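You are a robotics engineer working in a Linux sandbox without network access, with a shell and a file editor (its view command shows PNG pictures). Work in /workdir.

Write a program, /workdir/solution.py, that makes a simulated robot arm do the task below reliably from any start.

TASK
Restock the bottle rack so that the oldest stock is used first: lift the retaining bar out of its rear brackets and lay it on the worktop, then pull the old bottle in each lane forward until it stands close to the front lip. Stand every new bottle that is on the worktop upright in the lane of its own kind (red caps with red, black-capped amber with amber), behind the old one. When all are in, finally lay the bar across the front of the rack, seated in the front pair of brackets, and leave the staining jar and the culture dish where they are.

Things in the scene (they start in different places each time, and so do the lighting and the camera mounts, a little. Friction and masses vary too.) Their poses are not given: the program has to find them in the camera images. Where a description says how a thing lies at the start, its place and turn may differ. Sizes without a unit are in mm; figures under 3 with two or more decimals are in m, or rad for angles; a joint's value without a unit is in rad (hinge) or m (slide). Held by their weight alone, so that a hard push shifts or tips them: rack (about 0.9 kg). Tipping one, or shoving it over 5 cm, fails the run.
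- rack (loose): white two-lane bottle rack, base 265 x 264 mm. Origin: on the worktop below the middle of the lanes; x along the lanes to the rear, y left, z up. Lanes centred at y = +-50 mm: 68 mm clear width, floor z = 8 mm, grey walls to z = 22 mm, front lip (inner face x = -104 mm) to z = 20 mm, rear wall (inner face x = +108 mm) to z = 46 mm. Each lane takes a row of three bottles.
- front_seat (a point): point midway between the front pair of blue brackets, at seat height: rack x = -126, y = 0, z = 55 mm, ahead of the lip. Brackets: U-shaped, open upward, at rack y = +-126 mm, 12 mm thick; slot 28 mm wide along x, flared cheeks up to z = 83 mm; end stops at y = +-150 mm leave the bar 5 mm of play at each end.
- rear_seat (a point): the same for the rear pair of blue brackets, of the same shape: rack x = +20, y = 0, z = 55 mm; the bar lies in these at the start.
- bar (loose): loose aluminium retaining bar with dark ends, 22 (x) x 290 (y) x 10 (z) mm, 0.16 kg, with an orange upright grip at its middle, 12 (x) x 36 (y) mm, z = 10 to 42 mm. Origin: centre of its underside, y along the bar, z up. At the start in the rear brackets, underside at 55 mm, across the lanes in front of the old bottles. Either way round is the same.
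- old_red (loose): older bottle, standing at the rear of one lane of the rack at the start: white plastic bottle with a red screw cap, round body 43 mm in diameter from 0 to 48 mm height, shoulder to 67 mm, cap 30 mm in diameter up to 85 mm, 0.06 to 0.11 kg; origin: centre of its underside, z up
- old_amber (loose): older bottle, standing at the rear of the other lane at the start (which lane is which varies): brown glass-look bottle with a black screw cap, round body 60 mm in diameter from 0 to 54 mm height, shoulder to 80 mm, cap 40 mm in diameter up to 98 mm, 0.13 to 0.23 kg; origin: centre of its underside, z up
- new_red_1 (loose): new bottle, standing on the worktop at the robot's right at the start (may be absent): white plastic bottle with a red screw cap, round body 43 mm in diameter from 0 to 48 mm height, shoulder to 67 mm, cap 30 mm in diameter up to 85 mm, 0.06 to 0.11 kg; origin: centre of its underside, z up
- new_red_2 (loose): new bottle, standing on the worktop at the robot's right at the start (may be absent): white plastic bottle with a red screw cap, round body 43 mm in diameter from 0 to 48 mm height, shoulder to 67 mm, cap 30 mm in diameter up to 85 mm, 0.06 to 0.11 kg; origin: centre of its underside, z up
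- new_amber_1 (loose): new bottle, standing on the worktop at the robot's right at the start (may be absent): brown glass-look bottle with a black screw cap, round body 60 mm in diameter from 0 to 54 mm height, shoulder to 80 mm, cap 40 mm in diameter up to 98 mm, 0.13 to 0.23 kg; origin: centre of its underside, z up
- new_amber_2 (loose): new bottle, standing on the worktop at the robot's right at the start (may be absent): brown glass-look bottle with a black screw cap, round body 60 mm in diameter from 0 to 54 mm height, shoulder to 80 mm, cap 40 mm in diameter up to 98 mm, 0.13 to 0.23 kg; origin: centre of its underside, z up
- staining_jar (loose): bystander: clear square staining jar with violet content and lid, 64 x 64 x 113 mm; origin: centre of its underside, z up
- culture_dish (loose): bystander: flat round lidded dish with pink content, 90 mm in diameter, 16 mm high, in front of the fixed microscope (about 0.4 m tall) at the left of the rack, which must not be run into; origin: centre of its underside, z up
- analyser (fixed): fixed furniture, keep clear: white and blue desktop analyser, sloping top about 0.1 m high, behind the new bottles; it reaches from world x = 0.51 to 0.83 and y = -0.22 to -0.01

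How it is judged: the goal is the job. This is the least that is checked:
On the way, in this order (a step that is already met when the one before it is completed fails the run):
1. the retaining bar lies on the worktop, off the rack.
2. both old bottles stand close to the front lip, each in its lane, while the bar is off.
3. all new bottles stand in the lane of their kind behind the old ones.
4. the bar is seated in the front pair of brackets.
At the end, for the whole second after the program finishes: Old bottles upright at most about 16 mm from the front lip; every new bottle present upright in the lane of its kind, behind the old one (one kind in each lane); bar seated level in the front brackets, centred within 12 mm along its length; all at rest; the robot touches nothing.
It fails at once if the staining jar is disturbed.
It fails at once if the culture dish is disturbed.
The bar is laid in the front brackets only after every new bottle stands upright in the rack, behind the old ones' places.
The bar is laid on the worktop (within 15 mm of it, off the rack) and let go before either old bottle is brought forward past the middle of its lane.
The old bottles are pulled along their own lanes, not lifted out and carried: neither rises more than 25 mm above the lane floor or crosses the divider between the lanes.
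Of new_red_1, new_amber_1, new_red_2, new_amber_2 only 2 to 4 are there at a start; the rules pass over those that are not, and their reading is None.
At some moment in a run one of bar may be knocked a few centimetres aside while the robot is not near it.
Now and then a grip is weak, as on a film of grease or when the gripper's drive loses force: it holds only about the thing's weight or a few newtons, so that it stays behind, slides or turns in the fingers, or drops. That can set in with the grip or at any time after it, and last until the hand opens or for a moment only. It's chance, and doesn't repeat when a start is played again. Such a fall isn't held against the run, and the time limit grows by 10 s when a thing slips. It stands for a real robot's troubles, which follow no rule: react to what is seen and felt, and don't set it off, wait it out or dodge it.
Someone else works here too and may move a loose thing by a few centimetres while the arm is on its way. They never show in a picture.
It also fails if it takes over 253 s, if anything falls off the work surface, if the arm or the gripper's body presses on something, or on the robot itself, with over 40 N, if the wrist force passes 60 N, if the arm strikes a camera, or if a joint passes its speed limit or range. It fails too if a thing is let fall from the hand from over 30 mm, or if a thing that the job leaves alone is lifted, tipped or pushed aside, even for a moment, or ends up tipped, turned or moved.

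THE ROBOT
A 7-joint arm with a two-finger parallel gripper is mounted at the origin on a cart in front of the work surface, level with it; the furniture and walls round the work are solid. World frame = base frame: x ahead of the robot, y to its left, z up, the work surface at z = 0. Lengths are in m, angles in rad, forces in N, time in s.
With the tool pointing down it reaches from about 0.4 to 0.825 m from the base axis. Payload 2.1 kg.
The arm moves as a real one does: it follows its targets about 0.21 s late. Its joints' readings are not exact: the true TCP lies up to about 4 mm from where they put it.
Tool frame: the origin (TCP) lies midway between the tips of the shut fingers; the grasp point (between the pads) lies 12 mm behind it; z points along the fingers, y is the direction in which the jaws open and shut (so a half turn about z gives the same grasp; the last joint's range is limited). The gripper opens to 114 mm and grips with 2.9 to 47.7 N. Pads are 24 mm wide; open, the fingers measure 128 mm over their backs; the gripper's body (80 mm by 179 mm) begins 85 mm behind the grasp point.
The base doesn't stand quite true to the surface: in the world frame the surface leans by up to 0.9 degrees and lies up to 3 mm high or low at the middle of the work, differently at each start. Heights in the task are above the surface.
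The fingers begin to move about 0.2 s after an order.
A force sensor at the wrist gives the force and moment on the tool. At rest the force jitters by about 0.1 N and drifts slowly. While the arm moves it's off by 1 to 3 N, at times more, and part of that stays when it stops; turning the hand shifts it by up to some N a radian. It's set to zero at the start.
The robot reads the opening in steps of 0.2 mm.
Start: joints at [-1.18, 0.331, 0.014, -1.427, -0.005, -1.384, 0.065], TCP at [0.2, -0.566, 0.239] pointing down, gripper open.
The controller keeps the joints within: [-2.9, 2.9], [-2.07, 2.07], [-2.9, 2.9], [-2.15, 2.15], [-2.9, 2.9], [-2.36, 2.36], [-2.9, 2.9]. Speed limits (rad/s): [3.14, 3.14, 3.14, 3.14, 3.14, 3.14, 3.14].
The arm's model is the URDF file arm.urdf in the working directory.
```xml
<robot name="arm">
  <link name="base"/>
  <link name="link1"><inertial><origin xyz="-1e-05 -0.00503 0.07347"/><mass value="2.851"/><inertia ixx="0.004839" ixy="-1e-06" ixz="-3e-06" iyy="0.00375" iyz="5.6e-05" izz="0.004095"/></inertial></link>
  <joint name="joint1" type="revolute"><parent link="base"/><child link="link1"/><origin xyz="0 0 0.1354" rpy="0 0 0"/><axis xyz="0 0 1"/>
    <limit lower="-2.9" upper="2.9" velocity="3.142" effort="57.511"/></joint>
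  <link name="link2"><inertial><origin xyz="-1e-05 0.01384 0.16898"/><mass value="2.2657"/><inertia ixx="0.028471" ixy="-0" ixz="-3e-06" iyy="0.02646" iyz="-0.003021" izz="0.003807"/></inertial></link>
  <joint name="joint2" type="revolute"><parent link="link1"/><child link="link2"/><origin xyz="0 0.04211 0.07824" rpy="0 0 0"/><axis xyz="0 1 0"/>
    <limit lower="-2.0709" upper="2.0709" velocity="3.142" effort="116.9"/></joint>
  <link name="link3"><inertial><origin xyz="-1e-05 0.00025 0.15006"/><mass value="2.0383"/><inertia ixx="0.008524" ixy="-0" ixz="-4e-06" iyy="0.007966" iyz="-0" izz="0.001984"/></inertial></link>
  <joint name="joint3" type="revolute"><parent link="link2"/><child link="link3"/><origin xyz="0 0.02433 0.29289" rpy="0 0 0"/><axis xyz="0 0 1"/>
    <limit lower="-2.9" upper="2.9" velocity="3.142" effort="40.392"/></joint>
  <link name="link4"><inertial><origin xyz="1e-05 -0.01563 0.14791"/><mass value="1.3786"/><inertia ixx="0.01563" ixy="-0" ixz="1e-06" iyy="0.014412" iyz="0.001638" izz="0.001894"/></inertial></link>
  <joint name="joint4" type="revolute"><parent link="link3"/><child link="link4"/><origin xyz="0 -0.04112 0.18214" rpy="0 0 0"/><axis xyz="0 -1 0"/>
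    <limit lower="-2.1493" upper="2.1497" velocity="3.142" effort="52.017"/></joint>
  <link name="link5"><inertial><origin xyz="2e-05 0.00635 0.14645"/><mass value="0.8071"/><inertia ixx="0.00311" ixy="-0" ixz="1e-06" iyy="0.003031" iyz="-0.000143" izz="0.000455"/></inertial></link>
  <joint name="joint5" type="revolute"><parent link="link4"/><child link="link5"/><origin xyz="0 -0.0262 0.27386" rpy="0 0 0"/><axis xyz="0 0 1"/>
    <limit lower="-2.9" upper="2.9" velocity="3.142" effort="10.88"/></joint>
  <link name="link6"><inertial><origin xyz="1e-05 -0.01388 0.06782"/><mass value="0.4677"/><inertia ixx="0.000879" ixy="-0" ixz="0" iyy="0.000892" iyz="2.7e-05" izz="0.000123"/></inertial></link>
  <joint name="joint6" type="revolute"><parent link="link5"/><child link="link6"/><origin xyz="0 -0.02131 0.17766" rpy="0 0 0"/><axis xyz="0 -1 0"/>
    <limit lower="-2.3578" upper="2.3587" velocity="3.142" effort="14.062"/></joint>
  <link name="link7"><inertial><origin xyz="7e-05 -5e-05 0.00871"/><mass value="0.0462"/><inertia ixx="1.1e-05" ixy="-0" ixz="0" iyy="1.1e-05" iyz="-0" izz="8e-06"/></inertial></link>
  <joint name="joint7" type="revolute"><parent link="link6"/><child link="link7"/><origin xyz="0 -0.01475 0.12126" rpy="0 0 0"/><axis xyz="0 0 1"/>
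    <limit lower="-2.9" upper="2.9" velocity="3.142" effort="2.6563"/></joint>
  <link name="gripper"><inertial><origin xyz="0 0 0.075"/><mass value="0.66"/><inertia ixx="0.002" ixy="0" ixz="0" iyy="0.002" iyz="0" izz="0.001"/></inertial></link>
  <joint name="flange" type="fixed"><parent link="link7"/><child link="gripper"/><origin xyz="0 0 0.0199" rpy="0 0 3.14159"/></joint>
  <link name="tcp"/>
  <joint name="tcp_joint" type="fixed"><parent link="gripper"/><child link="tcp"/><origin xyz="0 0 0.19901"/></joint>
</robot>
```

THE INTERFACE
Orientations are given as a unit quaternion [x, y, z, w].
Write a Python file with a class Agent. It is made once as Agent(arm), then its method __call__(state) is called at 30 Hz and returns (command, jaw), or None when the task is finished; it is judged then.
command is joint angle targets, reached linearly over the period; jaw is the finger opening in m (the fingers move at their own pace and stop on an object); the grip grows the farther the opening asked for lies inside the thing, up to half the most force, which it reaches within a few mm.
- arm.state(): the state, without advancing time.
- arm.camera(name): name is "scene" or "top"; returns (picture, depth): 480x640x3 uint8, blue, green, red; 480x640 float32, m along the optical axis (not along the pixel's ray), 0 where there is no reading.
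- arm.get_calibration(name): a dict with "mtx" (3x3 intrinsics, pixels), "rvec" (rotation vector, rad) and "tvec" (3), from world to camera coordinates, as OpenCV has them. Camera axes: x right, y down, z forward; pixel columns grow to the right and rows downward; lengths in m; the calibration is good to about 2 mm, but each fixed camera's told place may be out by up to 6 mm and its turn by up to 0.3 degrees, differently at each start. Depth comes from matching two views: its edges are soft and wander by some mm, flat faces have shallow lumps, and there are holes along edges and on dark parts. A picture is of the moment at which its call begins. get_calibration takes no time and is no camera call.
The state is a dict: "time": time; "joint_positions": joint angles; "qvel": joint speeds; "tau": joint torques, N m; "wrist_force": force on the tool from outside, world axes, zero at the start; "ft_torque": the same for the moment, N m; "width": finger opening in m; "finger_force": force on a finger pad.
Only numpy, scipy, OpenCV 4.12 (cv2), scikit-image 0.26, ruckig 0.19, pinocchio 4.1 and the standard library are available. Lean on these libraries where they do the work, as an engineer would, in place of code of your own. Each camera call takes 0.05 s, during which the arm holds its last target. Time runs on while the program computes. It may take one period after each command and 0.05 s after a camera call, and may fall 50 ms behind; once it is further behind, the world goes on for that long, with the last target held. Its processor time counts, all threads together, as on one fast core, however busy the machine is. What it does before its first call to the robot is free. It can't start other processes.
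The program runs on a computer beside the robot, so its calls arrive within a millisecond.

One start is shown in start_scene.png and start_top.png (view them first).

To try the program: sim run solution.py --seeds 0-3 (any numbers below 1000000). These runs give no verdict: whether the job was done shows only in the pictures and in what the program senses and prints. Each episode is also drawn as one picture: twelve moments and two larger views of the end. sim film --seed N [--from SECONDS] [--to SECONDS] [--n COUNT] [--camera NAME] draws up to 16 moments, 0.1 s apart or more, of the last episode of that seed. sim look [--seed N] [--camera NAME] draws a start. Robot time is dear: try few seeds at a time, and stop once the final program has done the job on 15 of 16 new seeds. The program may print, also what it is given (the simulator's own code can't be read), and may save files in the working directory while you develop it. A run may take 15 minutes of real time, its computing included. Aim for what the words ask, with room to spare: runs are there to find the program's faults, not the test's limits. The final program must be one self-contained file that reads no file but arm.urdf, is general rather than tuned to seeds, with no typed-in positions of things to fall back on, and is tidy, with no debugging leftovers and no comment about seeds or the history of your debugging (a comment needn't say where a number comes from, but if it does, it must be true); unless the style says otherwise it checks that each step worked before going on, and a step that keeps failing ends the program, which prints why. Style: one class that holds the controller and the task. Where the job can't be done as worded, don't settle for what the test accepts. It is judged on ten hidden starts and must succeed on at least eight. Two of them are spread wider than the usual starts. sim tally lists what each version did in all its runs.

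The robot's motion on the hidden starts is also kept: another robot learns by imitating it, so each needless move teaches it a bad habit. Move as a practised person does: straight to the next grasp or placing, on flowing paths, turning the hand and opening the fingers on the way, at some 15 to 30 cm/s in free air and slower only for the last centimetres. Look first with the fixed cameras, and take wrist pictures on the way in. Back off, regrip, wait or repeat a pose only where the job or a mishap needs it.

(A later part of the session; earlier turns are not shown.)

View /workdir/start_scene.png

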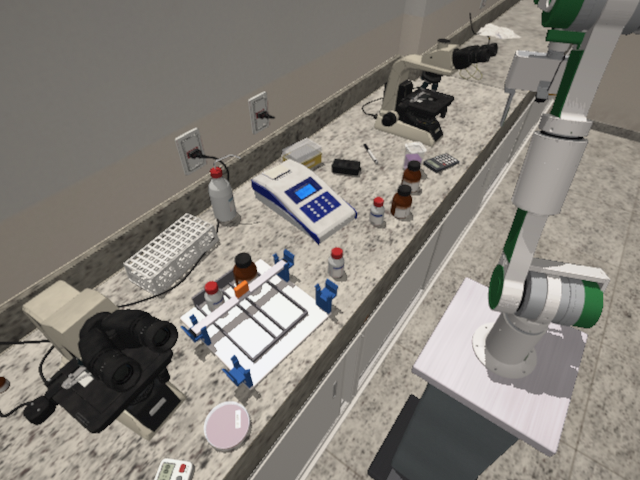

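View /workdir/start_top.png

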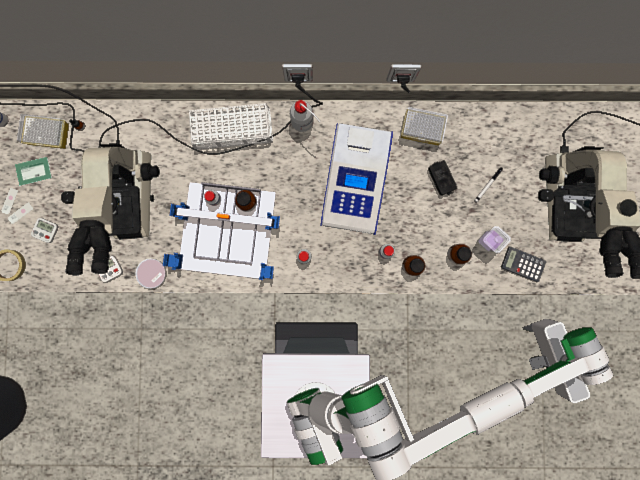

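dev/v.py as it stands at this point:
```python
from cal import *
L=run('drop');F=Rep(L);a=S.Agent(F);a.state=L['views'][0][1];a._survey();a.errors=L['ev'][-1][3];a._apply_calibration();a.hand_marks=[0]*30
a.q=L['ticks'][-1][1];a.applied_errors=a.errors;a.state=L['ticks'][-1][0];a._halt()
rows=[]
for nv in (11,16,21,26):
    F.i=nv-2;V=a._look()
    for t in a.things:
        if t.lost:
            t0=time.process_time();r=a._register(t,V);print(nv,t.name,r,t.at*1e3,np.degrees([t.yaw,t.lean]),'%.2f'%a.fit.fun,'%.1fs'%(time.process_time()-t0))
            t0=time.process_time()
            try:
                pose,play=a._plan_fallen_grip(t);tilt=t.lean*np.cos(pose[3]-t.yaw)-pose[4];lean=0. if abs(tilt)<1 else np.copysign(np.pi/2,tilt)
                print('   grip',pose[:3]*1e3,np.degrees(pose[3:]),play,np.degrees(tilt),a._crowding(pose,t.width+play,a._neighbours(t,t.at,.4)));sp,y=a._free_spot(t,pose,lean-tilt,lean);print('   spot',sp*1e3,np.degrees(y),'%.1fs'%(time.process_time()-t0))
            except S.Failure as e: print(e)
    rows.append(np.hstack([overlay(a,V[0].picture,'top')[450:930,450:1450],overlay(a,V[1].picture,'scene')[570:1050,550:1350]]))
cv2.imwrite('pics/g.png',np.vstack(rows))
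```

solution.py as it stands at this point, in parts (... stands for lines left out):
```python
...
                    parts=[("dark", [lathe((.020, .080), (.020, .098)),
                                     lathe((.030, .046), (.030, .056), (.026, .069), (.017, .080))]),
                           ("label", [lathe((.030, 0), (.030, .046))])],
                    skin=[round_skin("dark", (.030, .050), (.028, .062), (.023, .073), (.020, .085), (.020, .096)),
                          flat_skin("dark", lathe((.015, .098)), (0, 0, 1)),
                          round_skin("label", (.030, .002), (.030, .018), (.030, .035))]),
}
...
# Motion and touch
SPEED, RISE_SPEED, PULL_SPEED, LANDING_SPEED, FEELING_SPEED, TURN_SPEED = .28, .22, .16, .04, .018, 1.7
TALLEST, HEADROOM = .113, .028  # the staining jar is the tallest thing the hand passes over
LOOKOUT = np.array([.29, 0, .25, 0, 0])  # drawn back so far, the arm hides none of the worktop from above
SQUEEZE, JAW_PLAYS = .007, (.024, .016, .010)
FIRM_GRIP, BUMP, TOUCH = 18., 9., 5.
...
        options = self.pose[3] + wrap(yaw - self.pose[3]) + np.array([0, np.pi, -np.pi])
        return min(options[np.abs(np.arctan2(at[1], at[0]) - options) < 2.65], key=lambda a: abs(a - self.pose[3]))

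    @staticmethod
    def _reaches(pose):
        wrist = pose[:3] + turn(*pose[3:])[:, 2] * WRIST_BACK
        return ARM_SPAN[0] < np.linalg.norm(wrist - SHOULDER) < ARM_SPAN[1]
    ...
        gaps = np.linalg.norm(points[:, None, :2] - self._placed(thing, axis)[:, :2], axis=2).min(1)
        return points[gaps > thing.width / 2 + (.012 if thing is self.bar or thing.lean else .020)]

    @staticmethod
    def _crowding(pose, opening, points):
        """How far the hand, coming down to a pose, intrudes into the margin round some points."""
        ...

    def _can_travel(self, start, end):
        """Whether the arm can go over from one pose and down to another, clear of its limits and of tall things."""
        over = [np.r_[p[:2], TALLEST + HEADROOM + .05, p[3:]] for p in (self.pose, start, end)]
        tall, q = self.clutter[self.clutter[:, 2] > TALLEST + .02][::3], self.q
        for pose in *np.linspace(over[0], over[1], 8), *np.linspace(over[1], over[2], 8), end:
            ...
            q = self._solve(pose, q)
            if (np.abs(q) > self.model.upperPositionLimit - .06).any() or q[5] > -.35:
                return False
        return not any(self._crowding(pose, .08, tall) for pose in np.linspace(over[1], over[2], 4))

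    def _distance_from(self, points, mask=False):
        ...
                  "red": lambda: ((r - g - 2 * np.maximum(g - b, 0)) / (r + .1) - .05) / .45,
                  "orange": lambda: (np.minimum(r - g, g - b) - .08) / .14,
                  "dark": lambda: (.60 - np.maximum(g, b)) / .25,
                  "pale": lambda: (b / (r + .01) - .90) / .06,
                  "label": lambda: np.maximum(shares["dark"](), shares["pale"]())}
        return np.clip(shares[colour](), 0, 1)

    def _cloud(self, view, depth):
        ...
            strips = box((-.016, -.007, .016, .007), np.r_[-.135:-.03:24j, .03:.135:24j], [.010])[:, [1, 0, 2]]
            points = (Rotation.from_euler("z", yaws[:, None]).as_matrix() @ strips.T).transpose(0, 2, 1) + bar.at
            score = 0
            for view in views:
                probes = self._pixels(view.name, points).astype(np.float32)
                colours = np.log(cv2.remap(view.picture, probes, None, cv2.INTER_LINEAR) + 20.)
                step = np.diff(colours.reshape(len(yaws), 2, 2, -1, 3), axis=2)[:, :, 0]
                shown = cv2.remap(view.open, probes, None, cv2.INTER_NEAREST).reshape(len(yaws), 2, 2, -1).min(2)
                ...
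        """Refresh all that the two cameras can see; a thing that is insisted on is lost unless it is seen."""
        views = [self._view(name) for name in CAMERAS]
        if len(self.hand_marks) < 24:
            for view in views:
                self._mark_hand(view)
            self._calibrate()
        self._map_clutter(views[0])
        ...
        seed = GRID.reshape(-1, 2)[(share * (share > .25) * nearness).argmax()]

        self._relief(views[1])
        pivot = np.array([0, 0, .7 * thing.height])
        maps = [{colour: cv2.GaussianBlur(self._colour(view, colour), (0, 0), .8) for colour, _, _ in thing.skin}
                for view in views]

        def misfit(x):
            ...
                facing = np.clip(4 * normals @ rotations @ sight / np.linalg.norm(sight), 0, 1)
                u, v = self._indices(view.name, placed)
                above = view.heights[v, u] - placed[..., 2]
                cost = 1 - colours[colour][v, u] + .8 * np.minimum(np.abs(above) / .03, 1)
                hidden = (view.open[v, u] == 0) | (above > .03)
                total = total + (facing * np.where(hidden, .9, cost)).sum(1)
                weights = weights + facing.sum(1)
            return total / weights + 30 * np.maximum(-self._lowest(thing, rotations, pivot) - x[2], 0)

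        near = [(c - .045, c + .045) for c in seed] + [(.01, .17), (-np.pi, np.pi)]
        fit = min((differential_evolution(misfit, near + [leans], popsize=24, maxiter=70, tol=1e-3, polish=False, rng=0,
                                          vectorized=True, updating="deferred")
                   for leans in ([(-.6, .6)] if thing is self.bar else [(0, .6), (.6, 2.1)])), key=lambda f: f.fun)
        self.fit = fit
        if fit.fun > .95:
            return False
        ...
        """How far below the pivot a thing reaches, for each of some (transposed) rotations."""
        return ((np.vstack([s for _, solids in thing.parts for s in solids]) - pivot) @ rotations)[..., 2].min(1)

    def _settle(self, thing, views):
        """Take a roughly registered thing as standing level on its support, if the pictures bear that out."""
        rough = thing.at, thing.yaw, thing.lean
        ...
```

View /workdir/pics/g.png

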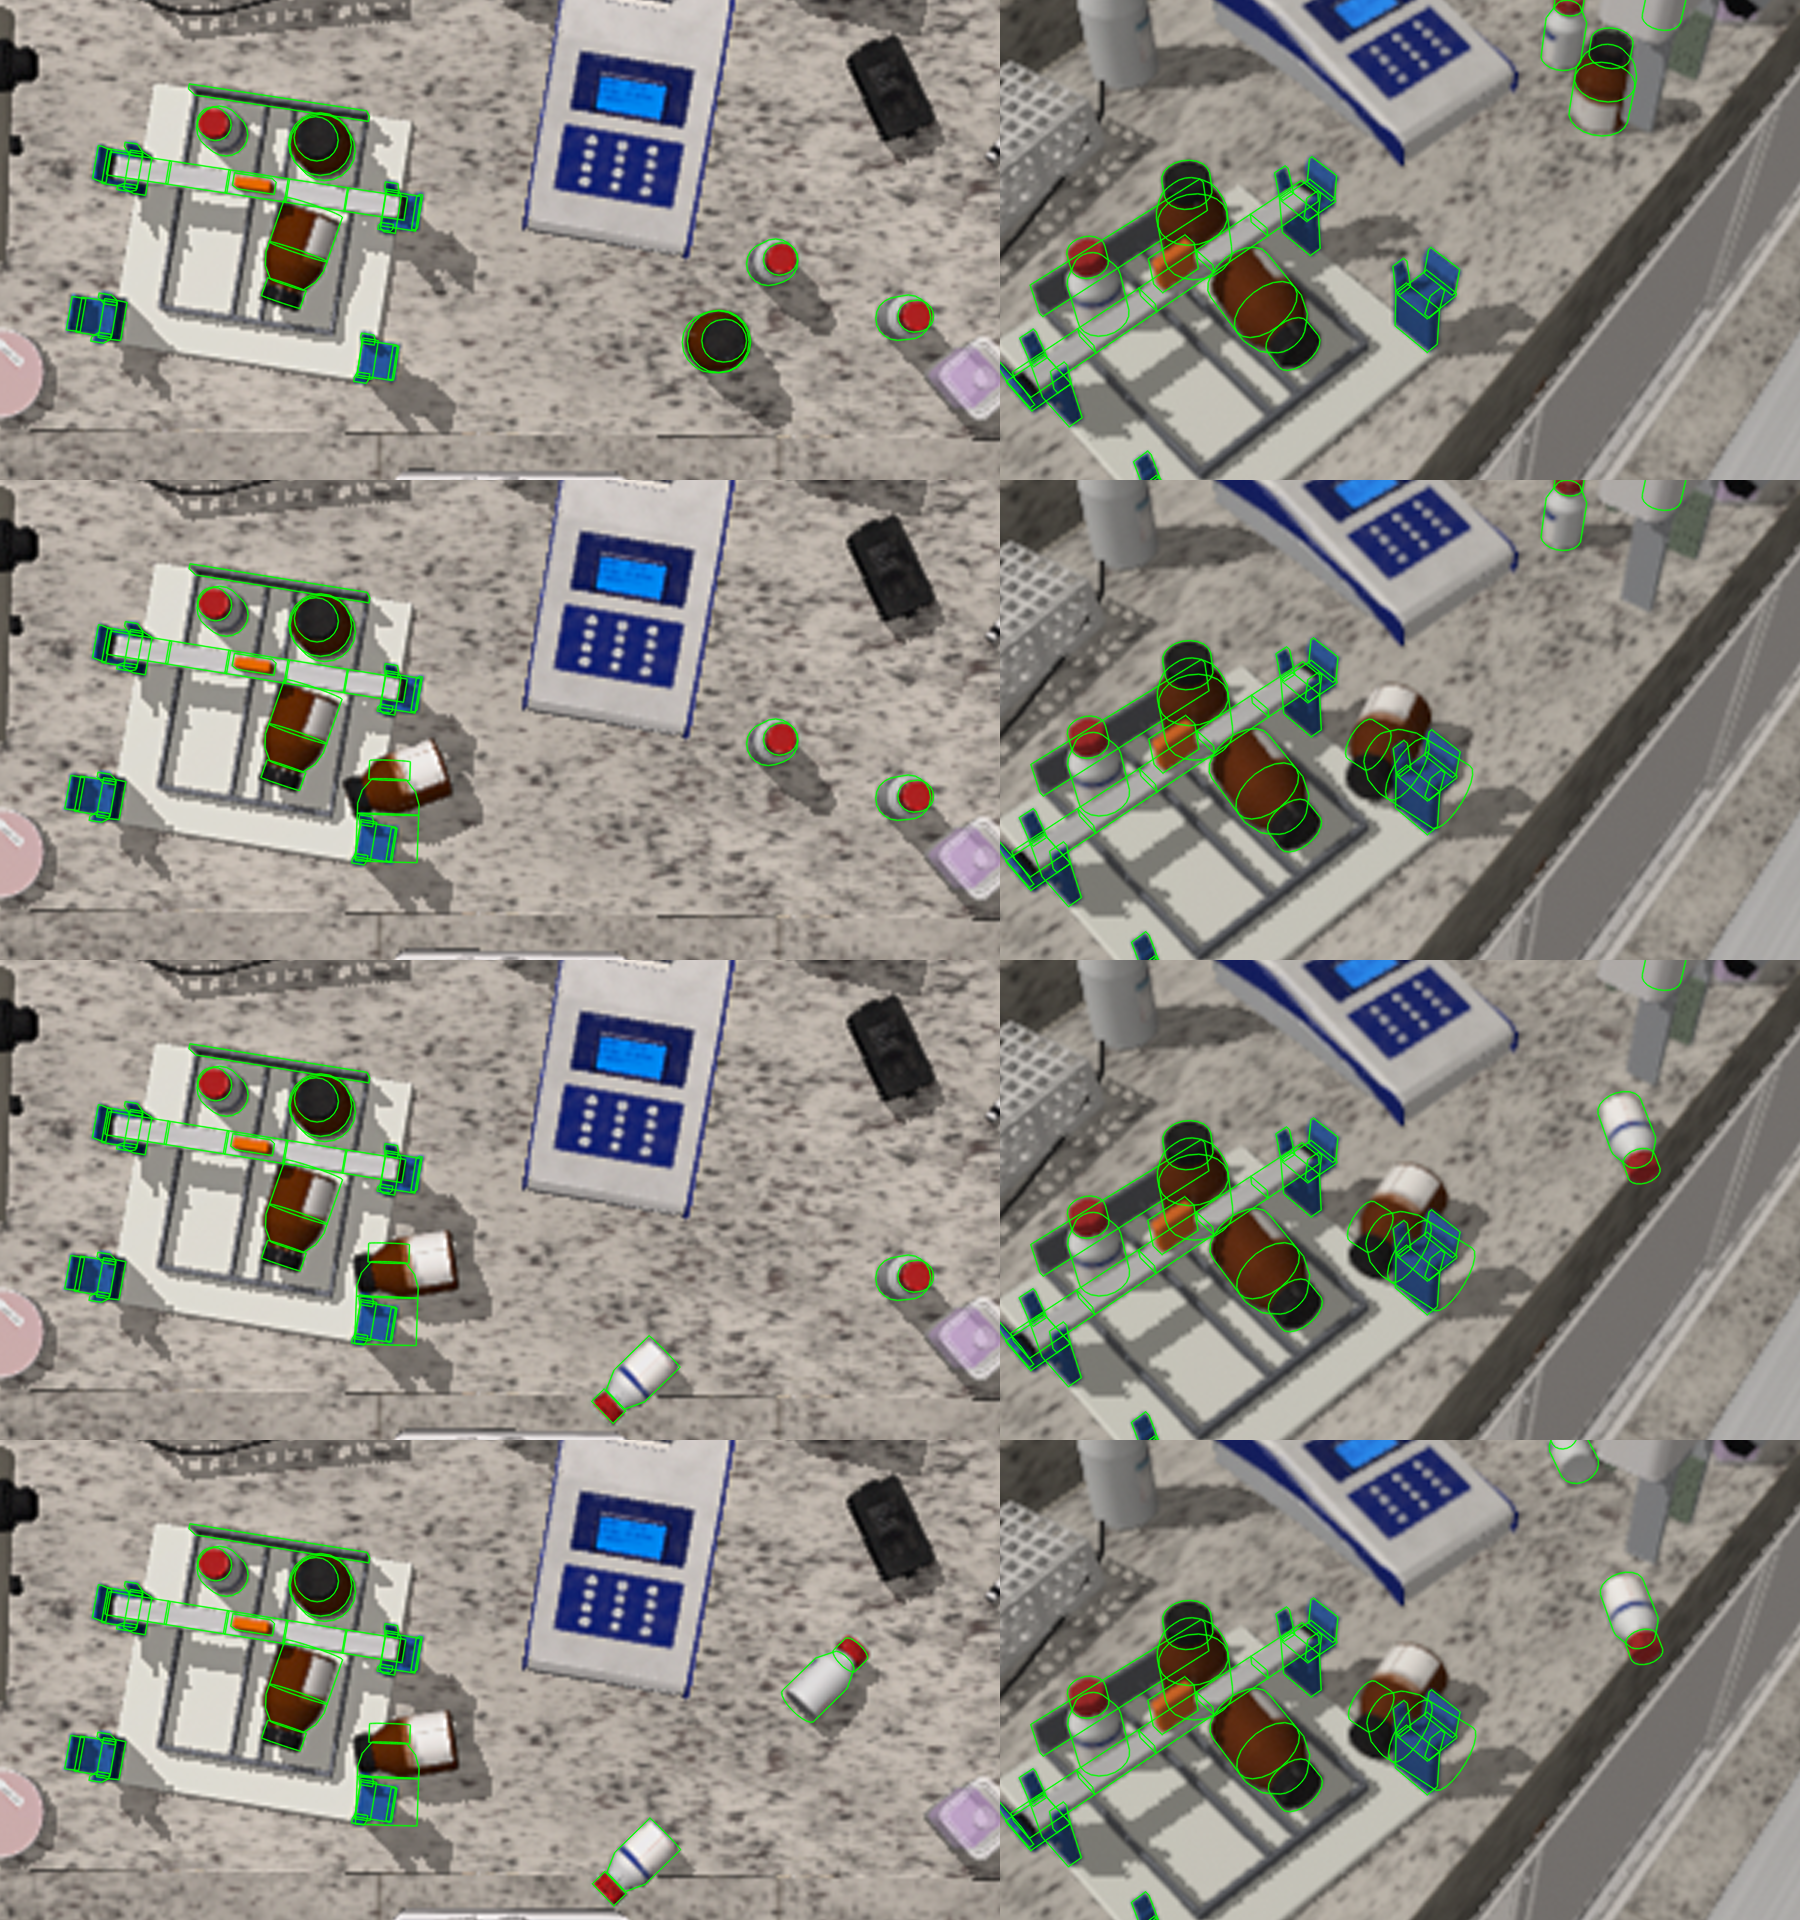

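```bash
cd /workdir; python3 - <<'E'
s=open('solution.py').read()
def rep(a,b,n=1):
    global s
    assert s.count(a)>=1,a
    s=s.replace(a,b)
rep('''round_skin("dark", (.030, .050), (.028, .062), (.023, .073), (.020, .085), (.020, .096)),
                          flat_skin("dark", lathe((.015, .098)), (0, 0, 1)),''','''round_skin("black", (.020, .084), (.020, .096)),
                          flat_skin("black", lathe((.015, .098)), (0, 0, 1)),
                          round_skin("brown", (.030, .050), (.028, .062), (.023, .073)),''')
rep('''                  "pale": lambda: (b / (r + .01) - .90) / .06,
                  "label": lambda: np.maximum(shares["dark"](), shares["pale"]())}
        return np.clip(shares[colour](), 0, 1)''','''                  "brown": lambda: np.minimum(share("dark"), (r - b - .03) / .05),
                  "black": lambda: share("dark") - share("brown"),
                  "pale": lambda: np.minimum((b / (r + .01) - .89) / .06, 1) - share("blue") - share("dark"),
                  "label": lambda: share("brown") + share("pale")}

        def share(name):
            return np.clip(shares[name](), 0, 1)

        return share(colour)''')
rep('''        maps = [{colour''','''        for view in views:
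            view.open = self._unclaimed(view) if view is top else view.open
        maps = [{colour''')
rep('''        for view in views:
            view.open = self._unclaimed(view) if view is top else view.open
''','''        shown = {"top": self._unclaimed(top), "scene": views[1].open}
        floor = FLOOR * self._over_lanes(np.r_[seed, 0])
''')
rep("hidden = (view.open[v, u] == 0) | (above > .03)","hidden = (shown[view.name][v, u] == 0) | (above > .03)")
rep(".8 * np.minimum(np.abs(above) / .03, 1)",".6 * np.minimum(np.abs(above + .006) / .03, 1)")
rep("np.maximum(-self._lowest(thing, rotations, pivot) - x[2], 0)","np.maximum(floor - x[2] - (hull @ rotations)[..., 2].min(1), 0)")
a=s.index("    @staticmethod\n    def _lowest");b=s.index("    def _settle");s=s[:a]+s[b:]
rep("        pivot = np.array([0, 0, .7 * thing.height])\n","        pivot = np.array([0, 0, .7 * thing.height])\n        hull = np.vstack([s for _, solids in thing.parts for s in solids]) - pivot\n")
a=s.index("        near = [(c - .045");b=s.index("        self.fit = fit")
s=s[:a]+'''        near = [(c - .04, c + .04) for c in seed] + [(.01, .17)]
        leans = (-.6, .6) if thing is self.bar else (.6, 2.1)
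        sectors = [[(yaw - 1., yaw + 1.), leans] for yaw in np.arange(4) * np.pi / 2] + [[(-np.pi, np.pi), (0, .6)]]
        fit = min((differential_evolution(misfit, near + sector, popsize=14, maxiter=50, polish=False, rng=0,
                                          vectorized=True, updating="deferred") for sector in sectors),
                  key=lambda fit: fit.fun)
'''+s[b:]
rep("over = [np.r_[p[:2], TALLEST + HEADROOM + .05, p[3:]] for p in (self.pose, start, end)]","over = [np.r_[p[:2], max(p[2], TALLEST + HEADROOM + .02), p[3:]] for p in (self.pose, start, end)]")
rep("        return not any(self._crowding(pose, .08, tall) for pose in np.linspace(over[1], over[2], 4))","        return not any(self._crowding(pose, .08, tall) for pose in np.linspace(over[1], over[2], 5)[1:])")
rep("[.29, 0, .25, 0, 0]","[.29, 0, .27, 0, 0]")
open('solution.py','w').write(s)
E
python3 dev/v.py
```

View /workdir/pics/g.png

```text
11 new amber bottle True [547.1 195.9  47.4] [163.3 100.1] 0.37 0.7s
the fallen new amber bottle is out of reach
16 new amber bottle True [474.2  64.   32.5] [111.7  87.1] 0.51 0.6s
the fallen new amber bottle is out of reach
21 new red bottle True [ 373.5 -150.4   21.5] [137.3  90. ] 0.62 0.6s
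the fallen new red bottle is out of reach
26 new red bottle True [ 500.2 -281.3   30. ] [311.  100.1] 0.49 0.5s
the fallen new red bottle is out of reach
```

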